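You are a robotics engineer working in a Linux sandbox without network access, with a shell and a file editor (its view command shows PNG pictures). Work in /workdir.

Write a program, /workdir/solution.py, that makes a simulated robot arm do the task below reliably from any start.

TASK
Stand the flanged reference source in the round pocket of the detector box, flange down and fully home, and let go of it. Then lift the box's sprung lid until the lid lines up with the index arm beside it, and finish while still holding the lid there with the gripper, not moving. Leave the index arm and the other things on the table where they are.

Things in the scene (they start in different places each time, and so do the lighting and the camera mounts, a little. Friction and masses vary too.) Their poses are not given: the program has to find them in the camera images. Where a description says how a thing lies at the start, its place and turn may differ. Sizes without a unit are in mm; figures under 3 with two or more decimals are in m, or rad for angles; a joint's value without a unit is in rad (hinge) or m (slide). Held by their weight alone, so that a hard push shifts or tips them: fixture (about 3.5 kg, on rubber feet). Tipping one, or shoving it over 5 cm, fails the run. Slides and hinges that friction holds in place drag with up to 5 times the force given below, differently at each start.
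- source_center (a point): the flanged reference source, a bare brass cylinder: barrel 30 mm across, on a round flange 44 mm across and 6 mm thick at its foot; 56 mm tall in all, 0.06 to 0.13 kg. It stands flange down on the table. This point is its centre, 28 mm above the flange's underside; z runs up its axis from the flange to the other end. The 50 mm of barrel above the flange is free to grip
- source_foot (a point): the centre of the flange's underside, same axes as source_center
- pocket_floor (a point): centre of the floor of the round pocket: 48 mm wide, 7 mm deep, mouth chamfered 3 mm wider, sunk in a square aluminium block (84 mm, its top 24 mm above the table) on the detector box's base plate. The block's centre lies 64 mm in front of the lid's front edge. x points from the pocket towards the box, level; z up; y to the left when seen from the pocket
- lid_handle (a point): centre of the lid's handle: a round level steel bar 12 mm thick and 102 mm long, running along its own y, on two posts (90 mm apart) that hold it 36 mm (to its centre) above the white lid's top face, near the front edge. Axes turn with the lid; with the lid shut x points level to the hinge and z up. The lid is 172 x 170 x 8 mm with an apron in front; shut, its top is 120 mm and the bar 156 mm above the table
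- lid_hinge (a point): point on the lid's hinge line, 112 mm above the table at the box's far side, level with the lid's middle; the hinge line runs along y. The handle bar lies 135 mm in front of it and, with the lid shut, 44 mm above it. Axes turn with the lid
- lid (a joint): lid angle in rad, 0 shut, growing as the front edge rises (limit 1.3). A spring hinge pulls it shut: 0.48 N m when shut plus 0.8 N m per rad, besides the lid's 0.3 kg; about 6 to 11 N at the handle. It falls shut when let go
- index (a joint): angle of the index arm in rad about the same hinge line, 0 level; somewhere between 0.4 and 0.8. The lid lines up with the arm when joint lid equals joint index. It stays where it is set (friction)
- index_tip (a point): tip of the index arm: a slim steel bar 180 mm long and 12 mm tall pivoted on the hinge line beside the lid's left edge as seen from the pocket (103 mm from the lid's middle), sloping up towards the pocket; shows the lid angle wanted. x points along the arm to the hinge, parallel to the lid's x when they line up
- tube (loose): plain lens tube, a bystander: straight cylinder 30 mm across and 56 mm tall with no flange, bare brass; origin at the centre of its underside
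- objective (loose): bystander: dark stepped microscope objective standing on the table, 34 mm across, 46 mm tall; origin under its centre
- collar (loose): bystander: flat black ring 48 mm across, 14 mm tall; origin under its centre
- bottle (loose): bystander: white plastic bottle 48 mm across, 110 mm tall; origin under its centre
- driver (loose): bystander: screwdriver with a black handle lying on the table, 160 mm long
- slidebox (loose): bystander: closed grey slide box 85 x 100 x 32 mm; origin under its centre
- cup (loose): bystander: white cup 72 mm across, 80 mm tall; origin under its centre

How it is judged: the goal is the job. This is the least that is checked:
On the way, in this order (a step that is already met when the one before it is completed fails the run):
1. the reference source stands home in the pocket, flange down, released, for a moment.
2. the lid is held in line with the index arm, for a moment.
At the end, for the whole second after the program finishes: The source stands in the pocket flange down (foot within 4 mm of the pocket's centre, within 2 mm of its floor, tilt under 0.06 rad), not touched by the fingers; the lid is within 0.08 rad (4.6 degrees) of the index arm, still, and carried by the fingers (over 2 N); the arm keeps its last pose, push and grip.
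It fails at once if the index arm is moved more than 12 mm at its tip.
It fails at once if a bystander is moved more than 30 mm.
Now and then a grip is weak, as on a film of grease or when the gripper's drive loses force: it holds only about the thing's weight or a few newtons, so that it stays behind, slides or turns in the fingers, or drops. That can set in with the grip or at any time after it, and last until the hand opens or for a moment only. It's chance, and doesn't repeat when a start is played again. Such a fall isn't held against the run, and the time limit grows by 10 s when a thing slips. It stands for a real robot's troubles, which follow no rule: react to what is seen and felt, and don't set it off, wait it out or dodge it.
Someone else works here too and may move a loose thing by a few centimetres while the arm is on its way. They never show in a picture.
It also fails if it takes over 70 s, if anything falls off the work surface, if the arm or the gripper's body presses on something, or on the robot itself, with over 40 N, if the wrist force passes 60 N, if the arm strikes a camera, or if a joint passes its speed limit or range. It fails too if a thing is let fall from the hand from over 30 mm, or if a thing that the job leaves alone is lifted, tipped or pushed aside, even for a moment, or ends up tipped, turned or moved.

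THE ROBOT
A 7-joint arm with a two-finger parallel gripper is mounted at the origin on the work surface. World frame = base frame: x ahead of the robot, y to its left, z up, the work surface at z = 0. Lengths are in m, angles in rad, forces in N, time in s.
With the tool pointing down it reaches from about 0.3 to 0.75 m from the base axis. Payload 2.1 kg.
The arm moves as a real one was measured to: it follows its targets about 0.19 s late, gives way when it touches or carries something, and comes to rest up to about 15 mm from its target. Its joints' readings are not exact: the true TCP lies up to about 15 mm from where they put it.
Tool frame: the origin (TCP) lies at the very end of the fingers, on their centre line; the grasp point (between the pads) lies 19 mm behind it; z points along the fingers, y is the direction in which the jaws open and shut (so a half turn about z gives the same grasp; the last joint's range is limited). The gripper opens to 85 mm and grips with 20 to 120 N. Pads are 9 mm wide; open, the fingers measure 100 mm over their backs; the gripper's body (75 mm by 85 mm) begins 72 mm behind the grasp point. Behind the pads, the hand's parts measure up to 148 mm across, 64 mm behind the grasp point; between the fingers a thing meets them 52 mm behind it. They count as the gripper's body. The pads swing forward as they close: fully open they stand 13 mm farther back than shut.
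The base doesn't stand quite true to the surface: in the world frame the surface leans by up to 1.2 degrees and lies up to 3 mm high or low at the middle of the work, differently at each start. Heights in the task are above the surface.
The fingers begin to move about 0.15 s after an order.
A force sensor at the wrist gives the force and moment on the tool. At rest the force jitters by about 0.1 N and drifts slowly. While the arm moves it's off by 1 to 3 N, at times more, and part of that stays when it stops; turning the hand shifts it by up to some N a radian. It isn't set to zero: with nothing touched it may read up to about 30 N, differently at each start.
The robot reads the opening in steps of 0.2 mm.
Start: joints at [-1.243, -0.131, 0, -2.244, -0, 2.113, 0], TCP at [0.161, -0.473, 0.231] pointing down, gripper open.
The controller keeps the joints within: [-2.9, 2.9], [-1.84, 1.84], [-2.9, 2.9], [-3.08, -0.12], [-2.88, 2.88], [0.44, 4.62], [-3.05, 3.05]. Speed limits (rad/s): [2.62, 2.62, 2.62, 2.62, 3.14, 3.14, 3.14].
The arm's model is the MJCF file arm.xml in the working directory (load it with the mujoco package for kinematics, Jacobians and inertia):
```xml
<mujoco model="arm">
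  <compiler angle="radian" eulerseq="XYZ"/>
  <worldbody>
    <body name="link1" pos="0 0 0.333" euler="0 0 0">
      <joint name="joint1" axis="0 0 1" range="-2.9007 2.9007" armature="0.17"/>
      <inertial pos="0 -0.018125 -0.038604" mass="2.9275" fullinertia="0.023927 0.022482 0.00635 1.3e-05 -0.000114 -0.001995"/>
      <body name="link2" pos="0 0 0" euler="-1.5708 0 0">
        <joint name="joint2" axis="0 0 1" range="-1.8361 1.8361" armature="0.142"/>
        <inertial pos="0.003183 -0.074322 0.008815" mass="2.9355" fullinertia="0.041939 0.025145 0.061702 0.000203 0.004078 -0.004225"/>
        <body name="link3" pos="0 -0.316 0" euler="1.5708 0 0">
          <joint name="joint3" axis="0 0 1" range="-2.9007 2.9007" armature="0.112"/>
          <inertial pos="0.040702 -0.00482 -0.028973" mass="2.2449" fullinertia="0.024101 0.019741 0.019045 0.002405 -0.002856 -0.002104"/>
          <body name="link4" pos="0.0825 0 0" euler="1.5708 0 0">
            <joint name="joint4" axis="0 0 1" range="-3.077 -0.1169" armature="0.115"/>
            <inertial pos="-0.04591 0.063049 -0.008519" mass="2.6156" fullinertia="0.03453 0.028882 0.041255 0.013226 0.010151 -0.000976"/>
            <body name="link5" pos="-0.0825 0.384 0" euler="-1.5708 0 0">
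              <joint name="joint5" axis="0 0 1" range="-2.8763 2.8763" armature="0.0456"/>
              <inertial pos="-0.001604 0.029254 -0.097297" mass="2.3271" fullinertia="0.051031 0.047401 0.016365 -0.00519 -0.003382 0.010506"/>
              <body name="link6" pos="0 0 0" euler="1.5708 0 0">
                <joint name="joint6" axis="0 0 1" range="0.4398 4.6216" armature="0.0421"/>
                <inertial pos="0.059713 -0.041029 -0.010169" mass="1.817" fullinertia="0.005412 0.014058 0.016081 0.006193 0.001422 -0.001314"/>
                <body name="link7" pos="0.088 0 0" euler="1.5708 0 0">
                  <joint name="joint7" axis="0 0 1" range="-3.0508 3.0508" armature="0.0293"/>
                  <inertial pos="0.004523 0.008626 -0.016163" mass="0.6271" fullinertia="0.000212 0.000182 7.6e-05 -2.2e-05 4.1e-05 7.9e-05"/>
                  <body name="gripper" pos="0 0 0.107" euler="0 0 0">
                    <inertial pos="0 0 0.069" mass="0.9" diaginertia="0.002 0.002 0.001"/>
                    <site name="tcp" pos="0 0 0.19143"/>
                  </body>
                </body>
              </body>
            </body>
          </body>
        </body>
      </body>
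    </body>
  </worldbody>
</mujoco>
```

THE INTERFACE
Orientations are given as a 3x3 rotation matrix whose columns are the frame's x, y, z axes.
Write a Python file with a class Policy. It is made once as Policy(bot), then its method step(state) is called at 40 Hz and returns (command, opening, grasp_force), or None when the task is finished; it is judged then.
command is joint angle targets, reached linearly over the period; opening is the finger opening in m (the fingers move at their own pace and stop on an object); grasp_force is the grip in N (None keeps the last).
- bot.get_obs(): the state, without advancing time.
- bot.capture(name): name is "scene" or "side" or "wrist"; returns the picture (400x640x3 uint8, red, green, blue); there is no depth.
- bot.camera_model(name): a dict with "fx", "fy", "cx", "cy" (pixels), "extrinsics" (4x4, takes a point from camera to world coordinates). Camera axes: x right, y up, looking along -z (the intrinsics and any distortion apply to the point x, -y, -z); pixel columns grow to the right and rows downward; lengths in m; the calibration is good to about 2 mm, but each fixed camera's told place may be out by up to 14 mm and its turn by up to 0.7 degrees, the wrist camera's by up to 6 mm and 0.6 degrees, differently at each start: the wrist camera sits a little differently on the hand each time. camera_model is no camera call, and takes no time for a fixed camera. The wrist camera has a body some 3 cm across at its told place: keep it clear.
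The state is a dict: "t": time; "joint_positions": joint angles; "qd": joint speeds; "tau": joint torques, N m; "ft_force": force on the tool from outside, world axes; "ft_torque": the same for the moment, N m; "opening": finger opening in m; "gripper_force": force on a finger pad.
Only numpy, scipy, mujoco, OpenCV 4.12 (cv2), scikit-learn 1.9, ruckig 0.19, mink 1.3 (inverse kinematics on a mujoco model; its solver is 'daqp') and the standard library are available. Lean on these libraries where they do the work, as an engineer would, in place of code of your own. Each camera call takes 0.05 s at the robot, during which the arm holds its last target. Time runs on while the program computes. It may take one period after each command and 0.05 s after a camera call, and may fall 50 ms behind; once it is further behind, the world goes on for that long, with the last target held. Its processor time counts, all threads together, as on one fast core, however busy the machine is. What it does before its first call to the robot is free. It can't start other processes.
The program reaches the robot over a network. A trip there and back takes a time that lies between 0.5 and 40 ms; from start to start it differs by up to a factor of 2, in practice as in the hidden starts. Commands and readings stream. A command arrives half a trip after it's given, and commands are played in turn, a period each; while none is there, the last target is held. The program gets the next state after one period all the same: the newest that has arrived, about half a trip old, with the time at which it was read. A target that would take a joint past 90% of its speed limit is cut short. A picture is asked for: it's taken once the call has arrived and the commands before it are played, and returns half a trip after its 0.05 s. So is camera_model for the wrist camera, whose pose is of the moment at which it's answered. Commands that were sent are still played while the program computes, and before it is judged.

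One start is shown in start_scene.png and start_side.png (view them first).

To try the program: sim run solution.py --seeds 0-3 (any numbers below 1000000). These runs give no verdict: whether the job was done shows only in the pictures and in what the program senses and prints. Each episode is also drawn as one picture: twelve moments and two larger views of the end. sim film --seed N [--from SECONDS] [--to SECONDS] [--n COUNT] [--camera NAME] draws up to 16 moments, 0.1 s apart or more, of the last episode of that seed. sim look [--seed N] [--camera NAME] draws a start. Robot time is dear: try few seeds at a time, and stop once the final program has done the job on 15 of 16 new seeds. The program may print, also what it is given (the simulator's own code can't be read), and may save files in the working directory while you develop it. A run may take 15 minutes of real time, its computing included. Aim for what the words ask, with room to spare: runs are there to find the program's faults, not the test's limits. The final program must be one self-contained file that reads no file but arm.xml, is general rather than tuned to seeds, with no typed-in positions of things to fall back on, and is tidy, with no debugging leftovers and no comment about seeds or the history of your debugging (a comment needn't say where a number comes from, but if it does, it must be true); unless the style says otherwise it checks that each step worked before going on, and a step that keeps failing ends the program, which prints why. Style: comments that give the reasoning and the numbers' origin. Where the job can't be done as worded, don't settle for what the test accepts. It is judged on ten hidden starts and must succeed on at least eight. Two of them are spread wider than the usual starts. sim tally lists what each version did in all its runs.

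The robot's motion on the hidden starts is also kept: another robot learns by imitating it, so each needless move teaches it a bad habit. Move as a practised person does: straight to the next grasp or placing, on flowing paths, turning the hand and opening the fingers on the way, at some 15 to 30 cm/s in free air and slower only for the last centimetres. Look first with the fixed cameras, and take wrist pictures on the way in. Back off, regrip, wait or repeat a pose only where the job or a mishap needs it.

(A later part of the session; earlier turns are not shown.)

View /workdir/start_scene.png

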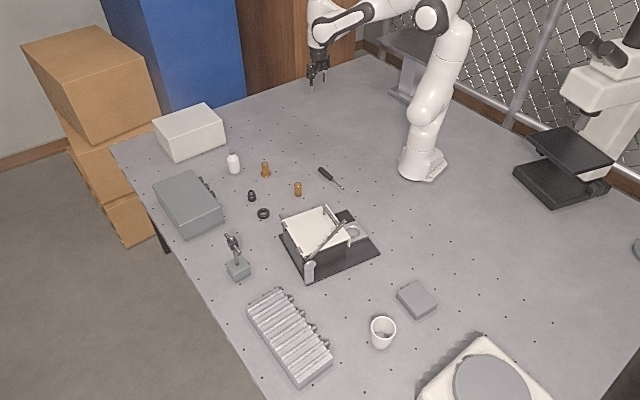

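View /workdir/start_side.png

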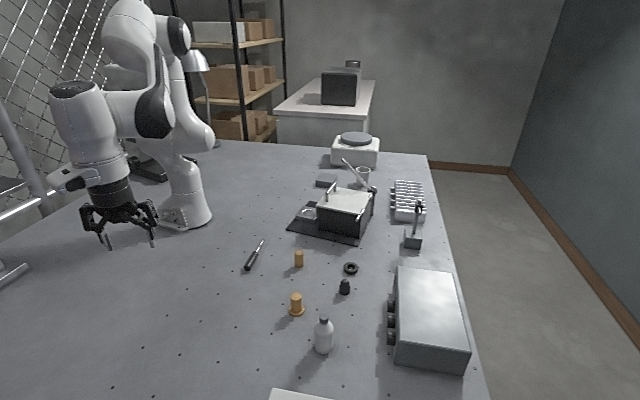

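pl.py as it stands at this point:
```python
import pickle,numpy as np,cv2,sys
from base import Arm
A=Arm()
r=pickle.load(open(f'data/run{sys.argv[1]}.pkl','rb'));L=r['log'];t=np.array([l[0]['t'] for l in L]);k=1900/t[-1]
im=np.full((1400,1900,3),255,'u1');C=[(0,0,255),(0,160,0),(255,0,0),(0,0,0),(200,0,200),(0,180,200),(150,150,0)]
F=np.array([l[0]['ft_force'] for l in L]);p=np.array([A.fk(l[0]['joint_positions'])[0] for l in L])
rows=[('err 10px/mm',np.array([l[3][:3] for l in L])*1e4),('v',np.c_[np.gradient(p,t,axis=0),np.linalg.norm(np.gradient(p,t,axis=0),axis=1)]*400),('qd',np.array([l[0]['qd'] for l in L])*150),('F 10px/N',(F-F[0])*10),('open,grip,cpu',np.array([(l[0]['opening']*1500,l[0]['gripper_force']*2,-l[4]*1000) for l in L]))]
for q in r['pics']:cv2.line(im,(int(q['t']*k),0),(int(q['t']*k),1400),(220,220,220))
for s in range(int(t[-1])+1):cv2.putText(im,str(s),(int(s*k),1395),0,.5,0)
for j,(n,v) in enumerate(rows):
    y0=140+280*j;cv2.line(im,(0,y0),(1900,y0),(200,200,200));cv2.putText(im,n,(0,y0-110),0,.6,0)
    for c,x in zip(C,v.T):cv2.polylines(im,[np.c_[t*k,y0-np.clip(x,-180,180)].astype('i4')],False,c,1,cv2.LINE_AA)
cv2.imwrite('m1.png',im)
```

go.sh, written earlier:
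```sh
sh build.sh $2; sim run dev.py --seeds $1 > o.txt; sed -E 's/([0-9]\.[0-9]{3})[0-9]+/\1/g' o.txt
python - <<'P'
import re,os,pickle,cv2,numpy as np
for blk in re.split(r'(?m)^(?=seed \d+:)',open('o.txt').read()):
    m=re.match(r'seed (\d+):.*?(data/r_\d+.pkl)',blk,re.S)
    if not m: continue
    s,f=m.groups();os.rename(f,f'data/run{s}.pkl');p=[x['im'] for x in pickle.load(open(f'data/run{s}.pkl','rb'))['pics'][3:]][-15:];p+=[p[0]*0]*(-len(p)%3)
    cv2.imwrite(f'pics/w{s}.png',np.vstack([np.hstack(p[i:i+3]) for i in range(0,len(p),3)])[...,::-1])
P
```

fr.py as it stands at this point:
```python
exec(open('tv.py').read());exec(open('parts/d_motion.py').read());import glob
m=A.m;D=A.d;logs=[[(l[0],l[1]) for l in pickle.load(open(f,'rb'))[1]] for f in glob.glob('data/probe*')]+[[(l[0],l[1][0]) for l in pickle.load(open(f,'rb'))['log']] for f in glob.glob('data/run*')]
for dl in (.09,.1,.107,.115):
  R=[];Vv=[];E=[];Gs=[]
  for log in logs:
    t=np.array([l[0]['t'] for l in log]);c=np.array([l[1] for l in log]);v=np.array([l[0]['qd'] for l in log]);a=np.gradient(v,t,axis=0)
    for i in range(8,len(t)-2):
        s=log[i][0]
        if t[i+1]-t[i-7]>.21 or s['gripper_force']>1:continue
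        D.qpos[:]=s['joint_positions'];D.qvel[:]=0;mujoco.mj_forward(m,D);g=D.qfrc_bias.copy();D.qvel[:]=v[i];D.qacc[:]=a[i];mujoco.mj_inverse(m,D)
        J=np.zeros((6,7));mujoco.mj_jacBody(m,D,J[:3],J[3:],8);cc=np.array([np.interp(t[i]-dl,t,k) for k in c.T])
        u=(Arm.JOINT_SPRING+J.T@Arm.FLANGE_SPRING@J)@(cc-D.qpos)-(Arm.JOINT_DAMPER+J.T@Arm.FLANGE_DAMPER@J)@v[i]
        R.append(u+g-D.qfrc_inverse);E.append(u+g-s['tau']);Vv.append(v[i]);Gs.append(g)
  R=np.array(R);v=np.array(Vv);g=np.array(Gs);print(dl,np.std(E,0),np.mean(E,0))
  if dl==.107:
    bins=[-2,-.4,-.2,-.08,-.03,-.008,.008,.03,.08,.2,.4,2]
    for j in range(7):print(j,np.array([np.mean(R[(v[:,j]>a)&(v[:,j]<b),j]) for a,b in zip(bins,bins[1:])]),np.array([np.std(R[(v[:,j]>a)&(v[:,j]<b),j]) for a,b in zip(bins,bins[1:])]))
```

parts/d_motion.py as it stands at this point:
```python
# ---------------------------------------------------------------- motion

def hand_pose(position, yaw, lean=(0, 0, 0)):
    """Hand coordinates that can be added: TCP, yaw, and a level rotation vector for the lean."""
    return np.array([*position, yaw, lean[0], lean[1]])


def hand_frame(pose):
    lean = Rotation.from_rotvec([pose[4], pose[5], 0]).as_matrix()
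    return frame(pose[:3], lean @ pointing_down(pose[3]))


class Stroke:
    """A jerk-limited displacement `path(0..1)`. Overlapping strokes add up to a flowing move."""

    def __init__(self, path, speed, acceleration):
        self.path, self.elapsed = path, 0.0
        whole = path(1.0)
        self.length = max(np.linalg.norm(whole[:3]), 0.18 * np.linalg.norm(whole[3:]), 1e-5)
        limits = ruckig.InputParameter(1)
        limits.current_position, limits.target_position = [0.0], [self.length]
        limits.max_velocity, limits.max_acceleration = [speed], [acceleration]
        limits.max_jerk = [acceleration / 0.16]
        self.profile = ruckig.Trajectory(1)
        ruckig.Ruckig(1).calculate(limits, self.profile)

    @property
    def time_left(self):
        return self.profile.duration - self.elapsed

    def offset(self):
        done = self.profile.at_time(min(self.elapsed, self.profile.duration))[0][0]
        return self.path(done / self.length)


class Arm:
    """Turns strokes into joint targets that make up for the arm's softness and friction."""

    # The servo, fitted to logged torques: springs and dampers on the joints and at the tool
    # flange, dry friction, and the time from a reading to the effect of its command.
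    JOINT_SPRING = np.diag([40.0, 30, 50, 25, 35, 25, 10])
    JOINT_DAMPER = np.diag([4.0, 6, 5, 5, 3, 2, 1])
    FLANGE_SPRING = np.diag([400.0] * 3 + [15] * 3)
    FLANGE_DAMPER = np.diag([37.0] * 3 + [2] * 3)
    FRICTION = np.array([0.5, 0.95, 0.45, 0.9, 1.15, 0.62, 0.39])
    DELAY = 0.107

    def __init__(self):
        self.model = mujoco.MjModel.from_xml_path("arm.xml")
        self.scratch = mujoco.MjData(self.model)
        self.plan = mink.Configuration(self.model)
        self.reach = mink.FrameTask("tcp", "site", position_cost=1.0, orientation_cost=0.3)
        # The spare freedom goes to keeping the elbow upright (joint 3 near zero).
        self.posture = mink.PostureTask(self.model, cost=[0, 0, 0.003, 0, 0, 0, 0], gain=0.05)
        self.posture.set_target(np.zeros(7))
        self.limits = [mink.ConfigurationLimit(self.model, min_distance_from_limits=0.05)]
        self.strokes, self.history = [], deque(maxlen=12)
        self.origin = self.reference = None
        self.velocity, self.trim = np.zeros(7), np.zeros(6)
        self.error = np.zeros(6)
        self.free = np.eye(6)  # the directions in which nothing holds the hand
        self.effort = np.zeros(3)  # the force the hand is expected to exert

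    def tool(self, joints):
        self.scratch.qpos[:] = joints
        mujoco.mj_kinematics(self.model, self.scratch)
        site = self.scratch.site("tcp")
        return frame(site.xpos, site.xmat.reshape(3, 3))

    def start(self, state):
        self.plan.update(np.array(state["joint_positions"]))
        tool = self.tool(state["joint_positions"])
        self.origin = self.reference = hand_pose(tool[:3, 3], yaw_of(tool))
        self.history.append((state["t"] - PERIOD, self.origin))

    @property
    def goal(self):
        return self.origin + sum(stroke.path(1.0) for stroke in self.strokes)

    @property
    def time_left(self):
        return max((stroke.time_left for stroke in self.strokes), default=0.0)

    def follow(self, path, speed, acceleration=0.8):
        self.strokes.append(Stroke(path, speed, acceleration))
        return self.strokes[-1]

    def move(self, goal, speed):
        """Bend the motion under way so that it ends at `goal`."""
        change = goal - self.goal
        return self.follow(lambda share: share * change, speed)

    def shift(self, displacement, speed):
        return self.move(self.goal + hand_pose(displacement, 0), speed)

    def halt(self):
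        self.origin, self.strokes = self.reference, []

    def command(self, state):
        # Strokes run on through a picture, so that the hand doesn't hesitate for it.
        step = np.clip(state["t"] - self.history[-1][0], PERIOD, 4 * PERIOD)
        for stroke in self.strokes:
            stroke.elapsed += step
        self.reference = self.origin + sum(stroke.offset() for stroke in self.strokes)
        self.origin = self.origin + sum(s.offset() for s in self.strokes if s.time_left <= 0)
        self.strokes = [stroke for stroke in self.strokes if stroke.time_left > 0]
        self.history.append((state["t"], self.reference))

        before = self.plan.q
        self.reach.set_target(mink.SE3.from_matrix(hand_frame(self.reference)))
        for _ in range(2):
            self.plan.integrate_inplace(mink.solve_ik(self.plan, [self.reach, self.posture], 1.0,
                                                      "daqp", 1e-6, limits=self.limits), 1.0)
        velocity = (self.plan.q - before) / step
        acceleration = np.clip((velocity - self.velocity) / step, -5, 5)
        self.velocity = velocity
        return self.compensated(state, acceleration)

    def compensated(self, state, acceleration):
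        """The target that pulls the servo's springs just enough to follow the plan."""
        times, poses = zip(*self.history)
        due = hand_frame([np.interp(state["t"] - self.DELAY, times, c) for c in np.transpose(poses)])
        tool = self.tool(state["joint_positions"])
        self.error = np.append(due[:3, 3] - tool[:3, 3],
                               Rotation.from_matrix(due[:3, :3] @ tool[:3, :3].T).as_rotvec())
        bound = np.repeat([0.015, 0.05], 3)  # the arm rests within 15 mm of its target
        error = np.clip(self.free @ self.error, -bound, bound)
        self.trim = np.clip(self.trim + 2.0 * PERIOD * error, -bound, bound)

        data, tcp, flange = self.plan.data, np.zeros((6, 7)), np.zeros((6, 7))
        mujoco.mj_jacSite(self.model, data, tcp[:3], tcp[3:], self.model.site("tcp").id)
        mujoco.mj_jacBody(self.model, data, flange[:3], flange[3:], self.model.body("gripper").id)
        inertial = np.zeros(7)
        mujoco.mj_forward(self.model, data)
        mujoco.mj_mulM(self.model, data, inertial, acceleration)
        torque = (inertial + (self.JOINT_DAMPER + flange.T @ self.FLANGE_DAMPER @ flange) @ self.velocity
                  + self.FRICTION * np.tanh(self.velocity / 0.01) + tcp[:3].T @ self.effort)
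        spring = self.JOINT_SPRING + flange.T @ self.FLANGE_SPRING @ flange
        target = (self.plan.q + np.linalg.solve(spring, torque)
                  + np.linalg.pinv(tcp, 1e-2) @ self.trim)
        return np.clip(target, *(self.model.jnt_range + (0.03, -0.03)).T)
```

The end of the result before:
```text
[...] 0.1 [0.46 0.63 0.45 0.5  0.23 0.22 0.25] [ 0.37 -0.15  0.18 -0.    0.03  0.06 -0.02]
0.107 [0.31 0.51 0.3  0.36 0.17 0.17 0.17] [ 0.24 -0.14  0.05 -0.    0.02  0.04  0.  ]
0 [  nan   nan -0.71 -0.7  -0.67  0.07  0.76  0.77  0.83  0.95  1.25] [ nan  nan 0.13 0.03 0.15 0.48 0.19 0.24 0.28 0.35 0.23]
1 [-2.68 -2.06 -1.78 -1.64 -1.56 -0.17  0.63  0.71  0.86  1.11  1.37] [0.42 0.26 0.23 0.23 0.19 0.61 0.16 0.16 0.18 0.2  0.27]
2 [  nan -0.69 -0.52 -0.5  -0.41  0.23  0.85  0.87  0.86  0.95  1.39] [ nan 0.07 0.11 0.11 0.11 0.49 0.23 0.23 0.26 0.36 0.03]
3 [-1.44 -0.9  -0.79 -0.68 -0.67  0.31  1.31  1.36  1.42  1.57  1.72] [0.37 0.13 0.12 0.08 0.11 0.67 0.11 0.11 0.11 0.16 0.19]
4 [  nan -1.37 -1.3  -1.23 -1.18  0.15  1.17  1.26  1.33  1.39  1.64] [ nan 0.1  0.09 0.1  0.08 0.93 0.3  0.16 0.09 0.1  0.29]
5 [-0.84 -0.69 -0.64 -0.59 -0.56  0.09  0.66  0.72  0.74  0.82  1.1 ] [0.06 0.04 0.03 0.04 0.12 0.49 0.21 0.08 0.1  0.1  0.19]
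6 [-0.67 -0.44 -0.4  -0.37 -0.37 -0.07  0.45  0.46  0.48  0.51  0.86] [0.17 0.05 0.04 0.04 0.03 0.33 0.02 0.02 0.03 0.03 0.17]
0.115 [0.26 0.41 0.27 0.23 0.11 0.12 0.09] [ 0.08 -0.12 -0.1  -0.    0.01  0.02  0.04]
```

```bash
cd /workdir; sed -i 's/(.09,.1,.107,.115)/(.115,.12,.125,.13)/; s/dl==.107/dl==.12/' fr.py; python fr.py 2>/dev/null | cut -c1-100
python - <<'E'
s=open('parts/d_motion.py').read()
s=s.replace("[0.5, 0.95, 0.45, 0.9, 1.15, 0.62, 0.39])","[0.7, 1.05, 0.62, 0.97, 1.17, 0.6, 0.39])\n    FRICTION_BIAS = np.array([0, -0.45, 0.1, 0.32, 0, 0.04, 0])  # lifting drags more than lowering").replace("0.107","0.12").replace("+ self.FRICTION * np","+ self.FRICTION_BIAS + self.FRICTION * np")
open('parts/d_motion.py','w').write(s)
E
sh go.sh 0; sh go.sh 5-6; sh go.sh 14; python pl.py 14
```

View /workdir/m1.png

```text
0.115 [0.26 0.41 0.27 0.23 0.11 0.12 0.09] [ 0.08 -0.12 -0.1  -0.    0.01  0.02  0.04]
0.12 [0.34 0.36 0.35 0.19 0.09 0.1  0.08] [-0.01 -0.11 -0.19 -0.01  0.01  0.01  0.06]
0 [  nan   nan -1.1  -0.67 -0.61  0.04  0.6   0.51  0.28 -0.02  0.4 ] [ nan  nan 0.14 0.04 0.1  0.45
1 [-2.32 -1.68 -1.55 -1.46 -1.42 -0.17  0.57  0.6   0.72  0.91  1.11] [0.53 0.29 0.25 0.26 0.23 0.57
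2 [  nan -0.73 -0.56 -0.59 -0.45  0.18  0.7   0.61  0.34 -0.1   0.73] [ nan 0.09 0.27 0.27 0.18 0.52
3 [-0.89 -0.69 -0.66 -0.62 -0.6   0.31  1.25  1.25  1.27  1.28  1.23] [0.29 0.25 0.23 0.15 0.11 0.64
4 [  nan -1.17 -1.18 -1.19 -1.16  0.15  1.15  1.19  1.23  1.26  1.26] [ nan 0.1  0.13 0.13 0.1  0.92
5 [-0.78 -0.64 -0.63 -0.59 -0.55  0.09  0.64  0.68  0.7   0.76  0.86] [0.05 0.05 0.05 0.05 0.13 0.49
6 [-0.3  -0.33 -0.33 -0.32 -0.34 -0.04  0.44  0.45  0.47  0.48  0.48] [0.16 0.06 0.05 0.06 0.05 0.32
0.125 [0.46 0.33 0.47 0.22 0.1  0.09 0.1 ] [-0.11 -0.09 -0.29 -0.01  0.   -0.01  0.08]
0.13 [0.59 0.33 0.6  0.28 0.12 0.1  0.15] [-0.21 -0.08 -0.38 -0.01 -0.01 -0.02  0.1 ]
seed 0: ran (13.02 s, 0.12 s of it while the program computed)
  peaks (forces smoothed over 0.04 s; joint_speed as a share of its limit): {'wrist_N': 9.94, 'joint_speed': 0.64}
  printed:
    bottle 0.545
    src 2.12 [ 519.3 -132.9    1.8] (0.971, 69) (0.628, 70) [ 431.7 -204.6  160.7] [ 1.2  0.7 -1.4]
    src 2.53 [ 519.5 -132.2    6.2] (1.0, 64) (0.385, 70) [ 504.4 -138.4  118.7] [ 1.6  1.7 -3.2]
    src 2.94 [ 520.5 -130.6    7.1] (1.0, 62) (0.5, 68) [ 519.7 -132.    55.6] [-0.1 -0.1 -0.1]
    closed 3.491 0.028 50.756 [-0.7 -0.9  2.  -2.  -0.1 -0.6]
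    held [ -0.7   1.1  20.4 179.9  -0.  -17.2]
    box 4.78 [481.9  81.3   8.3  -0.5   0.1 -16. ] (0.979, 196) [ 26.  -72.5  90. ] [ 0.5 -2.5  0.8]
    box 5.4 [483.8  82.8   8.9  -0.1   0.  -16. ] (1.0, 142) [-2.2 -2.1 67.9] [ 1.6  1.2 -2.3]
    seat 5.95 [-1.2 -0.5 17.   0.  -0.  17.1] [ 1.  -1.3  4. ]
    box 6.01 [483.7  83.7   9.    0.    0.  -15.9] (1.0, 134) [-0.2 -0.2 36.8] [ 1.3  0.2 -0.4]
    box 6.8 [483.6  82.5   8.9  -0.1   0.2 -16. ] (1.0, 162) [ 3.4  2.8 74.9] [-2.3 -0.4  3.5]
    box 7.59 [482.4  80.6   9.6  -0.3   0.4 -16.3] (0.978, 273) [ 35.6   1.1 196.5] [ 2.6  0.9 -0.6]
    box 7.88 [480.2  81.1  10.2  -0.3  -0.  -15.8] (0.978, 279) [ 55.3   0.5 195.3] [ 6.6 -0.3  0.4]
    box 8.32 [482.1  82.7   9.9   0.   -0.3 -16.3] (0.977, 262) [ 82.5  -0.8 175.9] [ 1.7  0.7 -0.4]
    closed 9.166 0.010 16.417 [-0.5  0.1  0.7 -3.1  3.3 13.5]
    box 9.23 [481.5  83.2  11.    0.    0.  -16.3] (0.942, 190) [102.2  -0.1 142.7] [-0.5  0.1  0.7]
    end 0.806 11.575 [ 1.2  5.8 -1.1  8.4 -1.7  0.5] 0.008
    data/r_94700195.pkl
seed 0 drawn, picture: /workdir/pics/film_25_0.png
1 run
seed 5: stopped at 6.17 s: the force at the wrist passed 60 N (6.17 s, 0.12 s of it while the program computed)
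  peaks (forces smoothed over 0.04 s; joint_speed as a share of its limit): {'wrist_N': 60.68, 'joint_speed': 0.29}
  printed:
    bottle 0.519
    src 2.03 [ 561.8 -235.2   -0.6] (1.0, 37) (0.820, 39) [ 470.9 -292.8  161.5] [ 0.8 -0.2 -1.2]
    src 2.45 [ 563.1 -233.9    3.7] (0.935, 62) (0.414, 70) [ 553.  -243.   118.6] [ 1.6  0.4 -2.2]
    src 2.87 [ 564.3 -232.6    3.2] (0.979, 49) (0.385, 57) [ 563.  -234.4   51.6] [0.2 0.5 0.4]
    closed 3.416 0.028 51.100 [-0.8 -0.2  1.2 -1.  -0.1 -2. ]
    held [ -0.9   0.4  21.2 180.   -0.  -14.2]
    box 5.03 [421.2  70.4   5.1   0.3   0.2  -9.4] (0.879, 224) [  66.8 -107.8   98.9] [-6.6 11.9 -3. ]
    box 5.67 [419.   70.9  14.   -0.1   0.2  -9.1] (0.118, 161) [ 15.  -19.3  86.8] [ -8.7  20.9 -23.8]
    seat 5.866 [ 12.9 -18.9  73.7  -1.   -1.9  13.5] [-1.1 -0.   4.5]
    box 5.93 [422.3  68.9  14.1   0.1   0.2  -9.5] (0.125, 159) [ 11.8 -17.4  85.8] [ -9.   20.8 -42.1]
seed 6: ran (13.08 s, 0.12 s of it while the program computed)
  peaks (forces smoothed over 0.04 s; joint_speed as a share of its limit): {'wrist_N': 10.68, 'joint_speed': 0.62}
  printed:
    bottle 0.283
    src 1.44 [ 401.1 -329.     3.4] (0.982, 58) (0.661, 62) [ 326.6 -369.3  171.1] [ 0.   0.2 -0.3]
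    src 1.85 [ 401.8 -328.6    8.1] (0.984, 64) (0.6, 70) [ 397.8 -326.3  121.3] [ 2.6  1.4 -1.7]
    src 2.28 [ 403.7 -327.6    5.7] (1.0, 55) (0.387, 62) [ 400.  -329.1   55.8] [ 2.   0.6 -0.6]
    closed 2.783 0.029 19.156 [ 0.2  0.1 -0.3  0.2  0.3  0.4]
    held [   0.2   -0.1   22.3 -180.    -0.   -20.1]
    box 4.75 [461.4  72.4   7.7  -0.8  -0.   -3.7] (1.0, 176) [ -4.1 -79.9  90.6] [ 1.2  1.  -1.1]
    box 5.37 [462.4  71.3   7.6  -0.4  -0.2  -3.7] (1.0, 140) [-3.2 -0.6 68.1] [2.2 1.7 0.3]
    seat 5.966 [-0.6 -0.  15.3  0.5 -0.  19.8] [-7.2 -0.6 28.1]
    box 6.03 [462.4  72.1   8.3  -0.3  -0.2  -3.6] (1.0, 132) [-0.2 -1.  37. ] [ 0.9  0.  -0.4]
    box 6.85 [462.5  70.8  10.9  -0.4  -0.1  -3.6] (1.0, 169) [ 3.6  0.7 82.2] [-3.  -0.5  1.8]
    box 7.64 [462.9  69.8   9.4  -0.5   0.2  -4.7] (0.955, 270) [ 34.1   0.  195. ] [2.6 1.  0.7]
    box 7.93 [463.2  71.    9.4  -0.4  -0.2  -4.6] (0.942, 276) [ 53.8  -0.4 195.8] [5.5 0.9 0.4]
    box 8.38 [461.4  70.6   8.6  -0.7   0.1  -3.9] (0.953, 257) [ 82.9  -1.9 177.1] [1.7 1.  0.2]
    closed 9.225 0.009 34.489 [0.  0.5 0.6 0.4 0.3 4.2]
    box 9.28 [460.3  71.   10.   -0.7   0.4  -3.9] (0.966, 181) [102.8  -0.7 142.5] [0.  0.5 0.6]
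    end 0.830 11.666 [-0.6  7.3 -2.1 10.3 -1.7  4.1] 0.008
    data/r_64924566.pkl
seed 5 drawn, picture: /workdir/pics/film_27_5.png
seed 6 drawn, picture: /workdir/pics/film_27_6.png
2 run
seed 14: ran (12.41 s, 0.13 s of it while the program computed)
  peaks (forces smoothed over 0.04 s; joint_speed as a share of its limit): {'wrist_N': 10.34, 'joint_speed': 0.43}
  printed:
    bottle 0.284
    src 1.64 [ 455.3 -321.9    6.5] (0.941, 34) (0.395, 43) [ 376.7 -353.3  166.4] [ 1.   0.4 -0.9]
    src 2.03 [ 455.2 -322.    13.3] (1.0, 64) (0.614, 70) [ 450.  -316.4  123.8] [ 2.3  0.9 -3.1]
    src 2.45 [ 457.5 -321.    10.1] (1.0, 58) (0.516, 62) [ 455.  -321.7   59.2] [ 0.3 -0.3 -0.2]
    closed 3.0 0.028 50.841 [-0.6  0.   1.1 -0.7  0.2 -1.5]
    held [ -1.   -0.1  21.4 180.   -0.1 -11.4]
    box 4.49 [474.7 -47.3   3.5  -1.5   0.1  12.9] (0.907, 151) [-25.7 -78.2  91.9] [ 0.3 -1.3  0.1]
    box 5.11 [476.1 -46.6   6.   -1.6  -0.3  12.9] (1.0, 140) [-2.7 -0.8 66.7] [ 2.5  0.3 -1.8]
    seat 5.658 [-0.7  0.4 18.   1.5 -0.  11.3] [-5.8  1.6 17.2]
    box 5.72 [476.1 -46.    5.6  -1.5  -0.4  13. ] (0.992, 134) [ 0.8 -0.9 39.9] [ 1.3 -0.2 -0.8]
    box 6.54 [475.9 -47.1   6.1  -1.6  -0.2  12.8] (0.954, 155) [ 5.6 -2.5 80.5] [-3.1 -0.1  5.4]
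    box 7.33 [474.2 -48.5   6.8  -1.4  -0.1  12.8] (0.940, 271) [ 37.6  -1.6 196.7] [ 2.7  1.5 -1. ]
    box 7.62 [474.7 -46.9   6.8  -1.1  -0.6  12.9] (0.902, 278) [ 57.6  -0.1 196.2] [ 4.5  1.2 -0.7]
    box 8.04 [475.6 -45.3   6.8  -1.   -0.8  13. ] (0.931, 261) [ 81.7   0.4 177.9] [ 2.2 -0.9 -1. ]
    closed 8.891 0.010 15.409 [-0.2 -0.6  0.7 -1.   0.8  0.3]
    box 8.96 [475.4 -44.7   8.1  -1.   -0.6  13. ] (0.910, 191) [102.1   0.2 142.9] [-0.2 -0.6  0.7]
    end 0.614 10.975 [ 0.1  5.3 -1.5  7.2 -0.4  5.4] 0.008
    data/r_102064041.pkl
seed 14 drawn, picture: /workdir/pics/film_28_14.png
1 run
```

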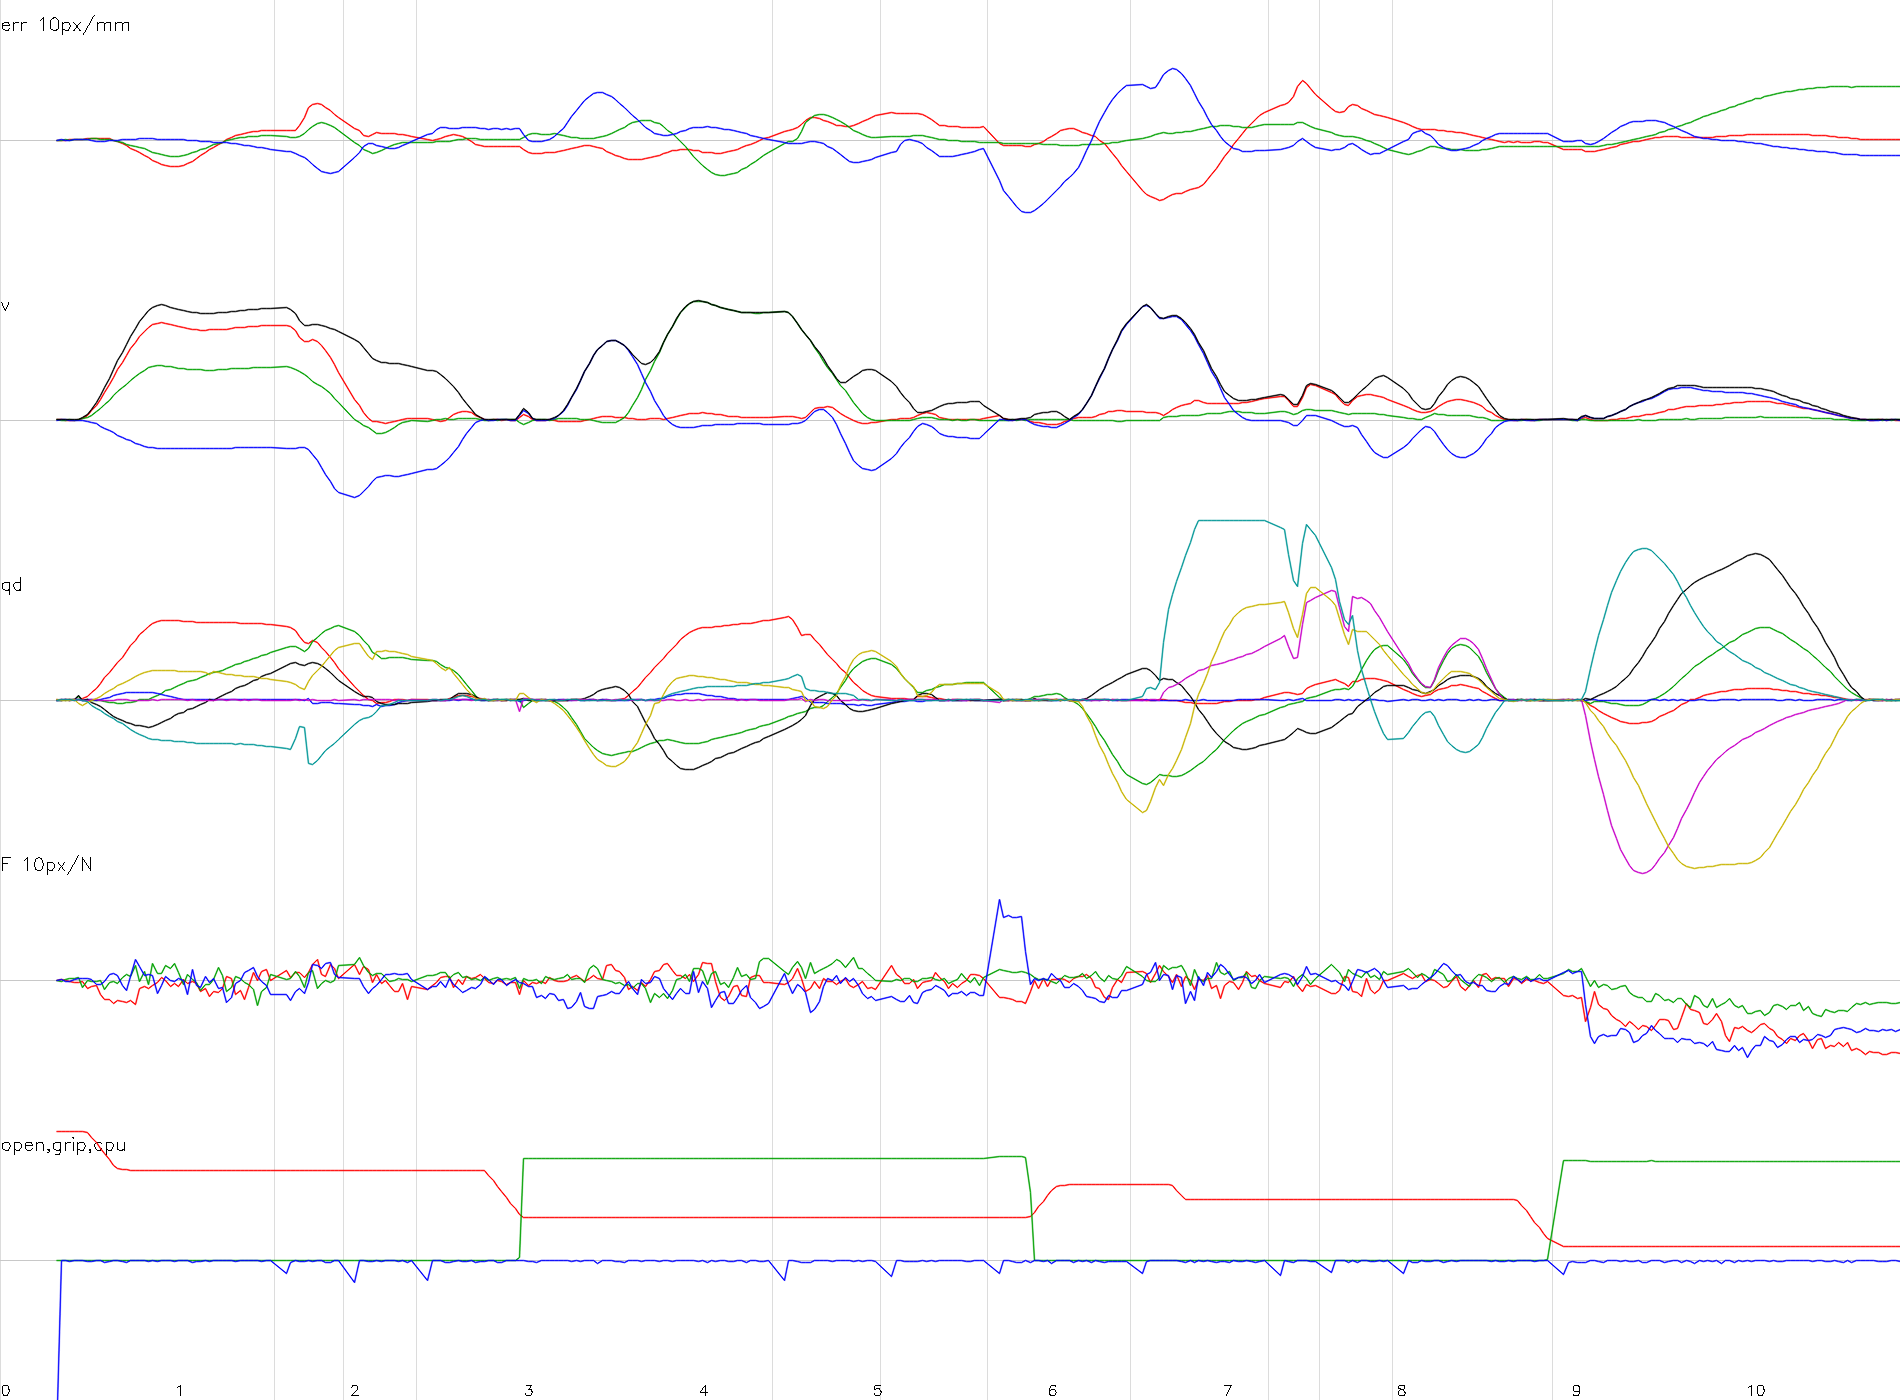

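```bash
cd /workdir; cat > t10.py <<'E'
exec(open('tv.py').read())
ims=[]
for s,a in((0,.79),(6,.8),(14,.61)):
    r=pickle.load(open(f'data/run{s}.pkl','rb'));P=r['pics'][3:]
    for k in(7,8,9):
        v=View(P[k]['im'],r['cm']['wrist'],P[k]['pose']);b=P[k+1]['box']
        px=v.project(apply(b@lid_frame(a),[(-x,.103+y,z) for x in(0,.09,.18) for y in(-.0025,.0025) for z in(.006,-.006)]))
        px=np.r_[px,v.project(apply(b@lid_frame(0),[BAR_FROM_HINGE+(0,y,0) for y in(0,.025,.051)]))]
        ims.append(draw(P[k]['im'],px,px[:12].mean(0)+(-15,40),(106,106),3))
mosaic(ims,3)
E
python t10.py
```

View /workdir/m.png

View /workdir/pics/film_27_5.png

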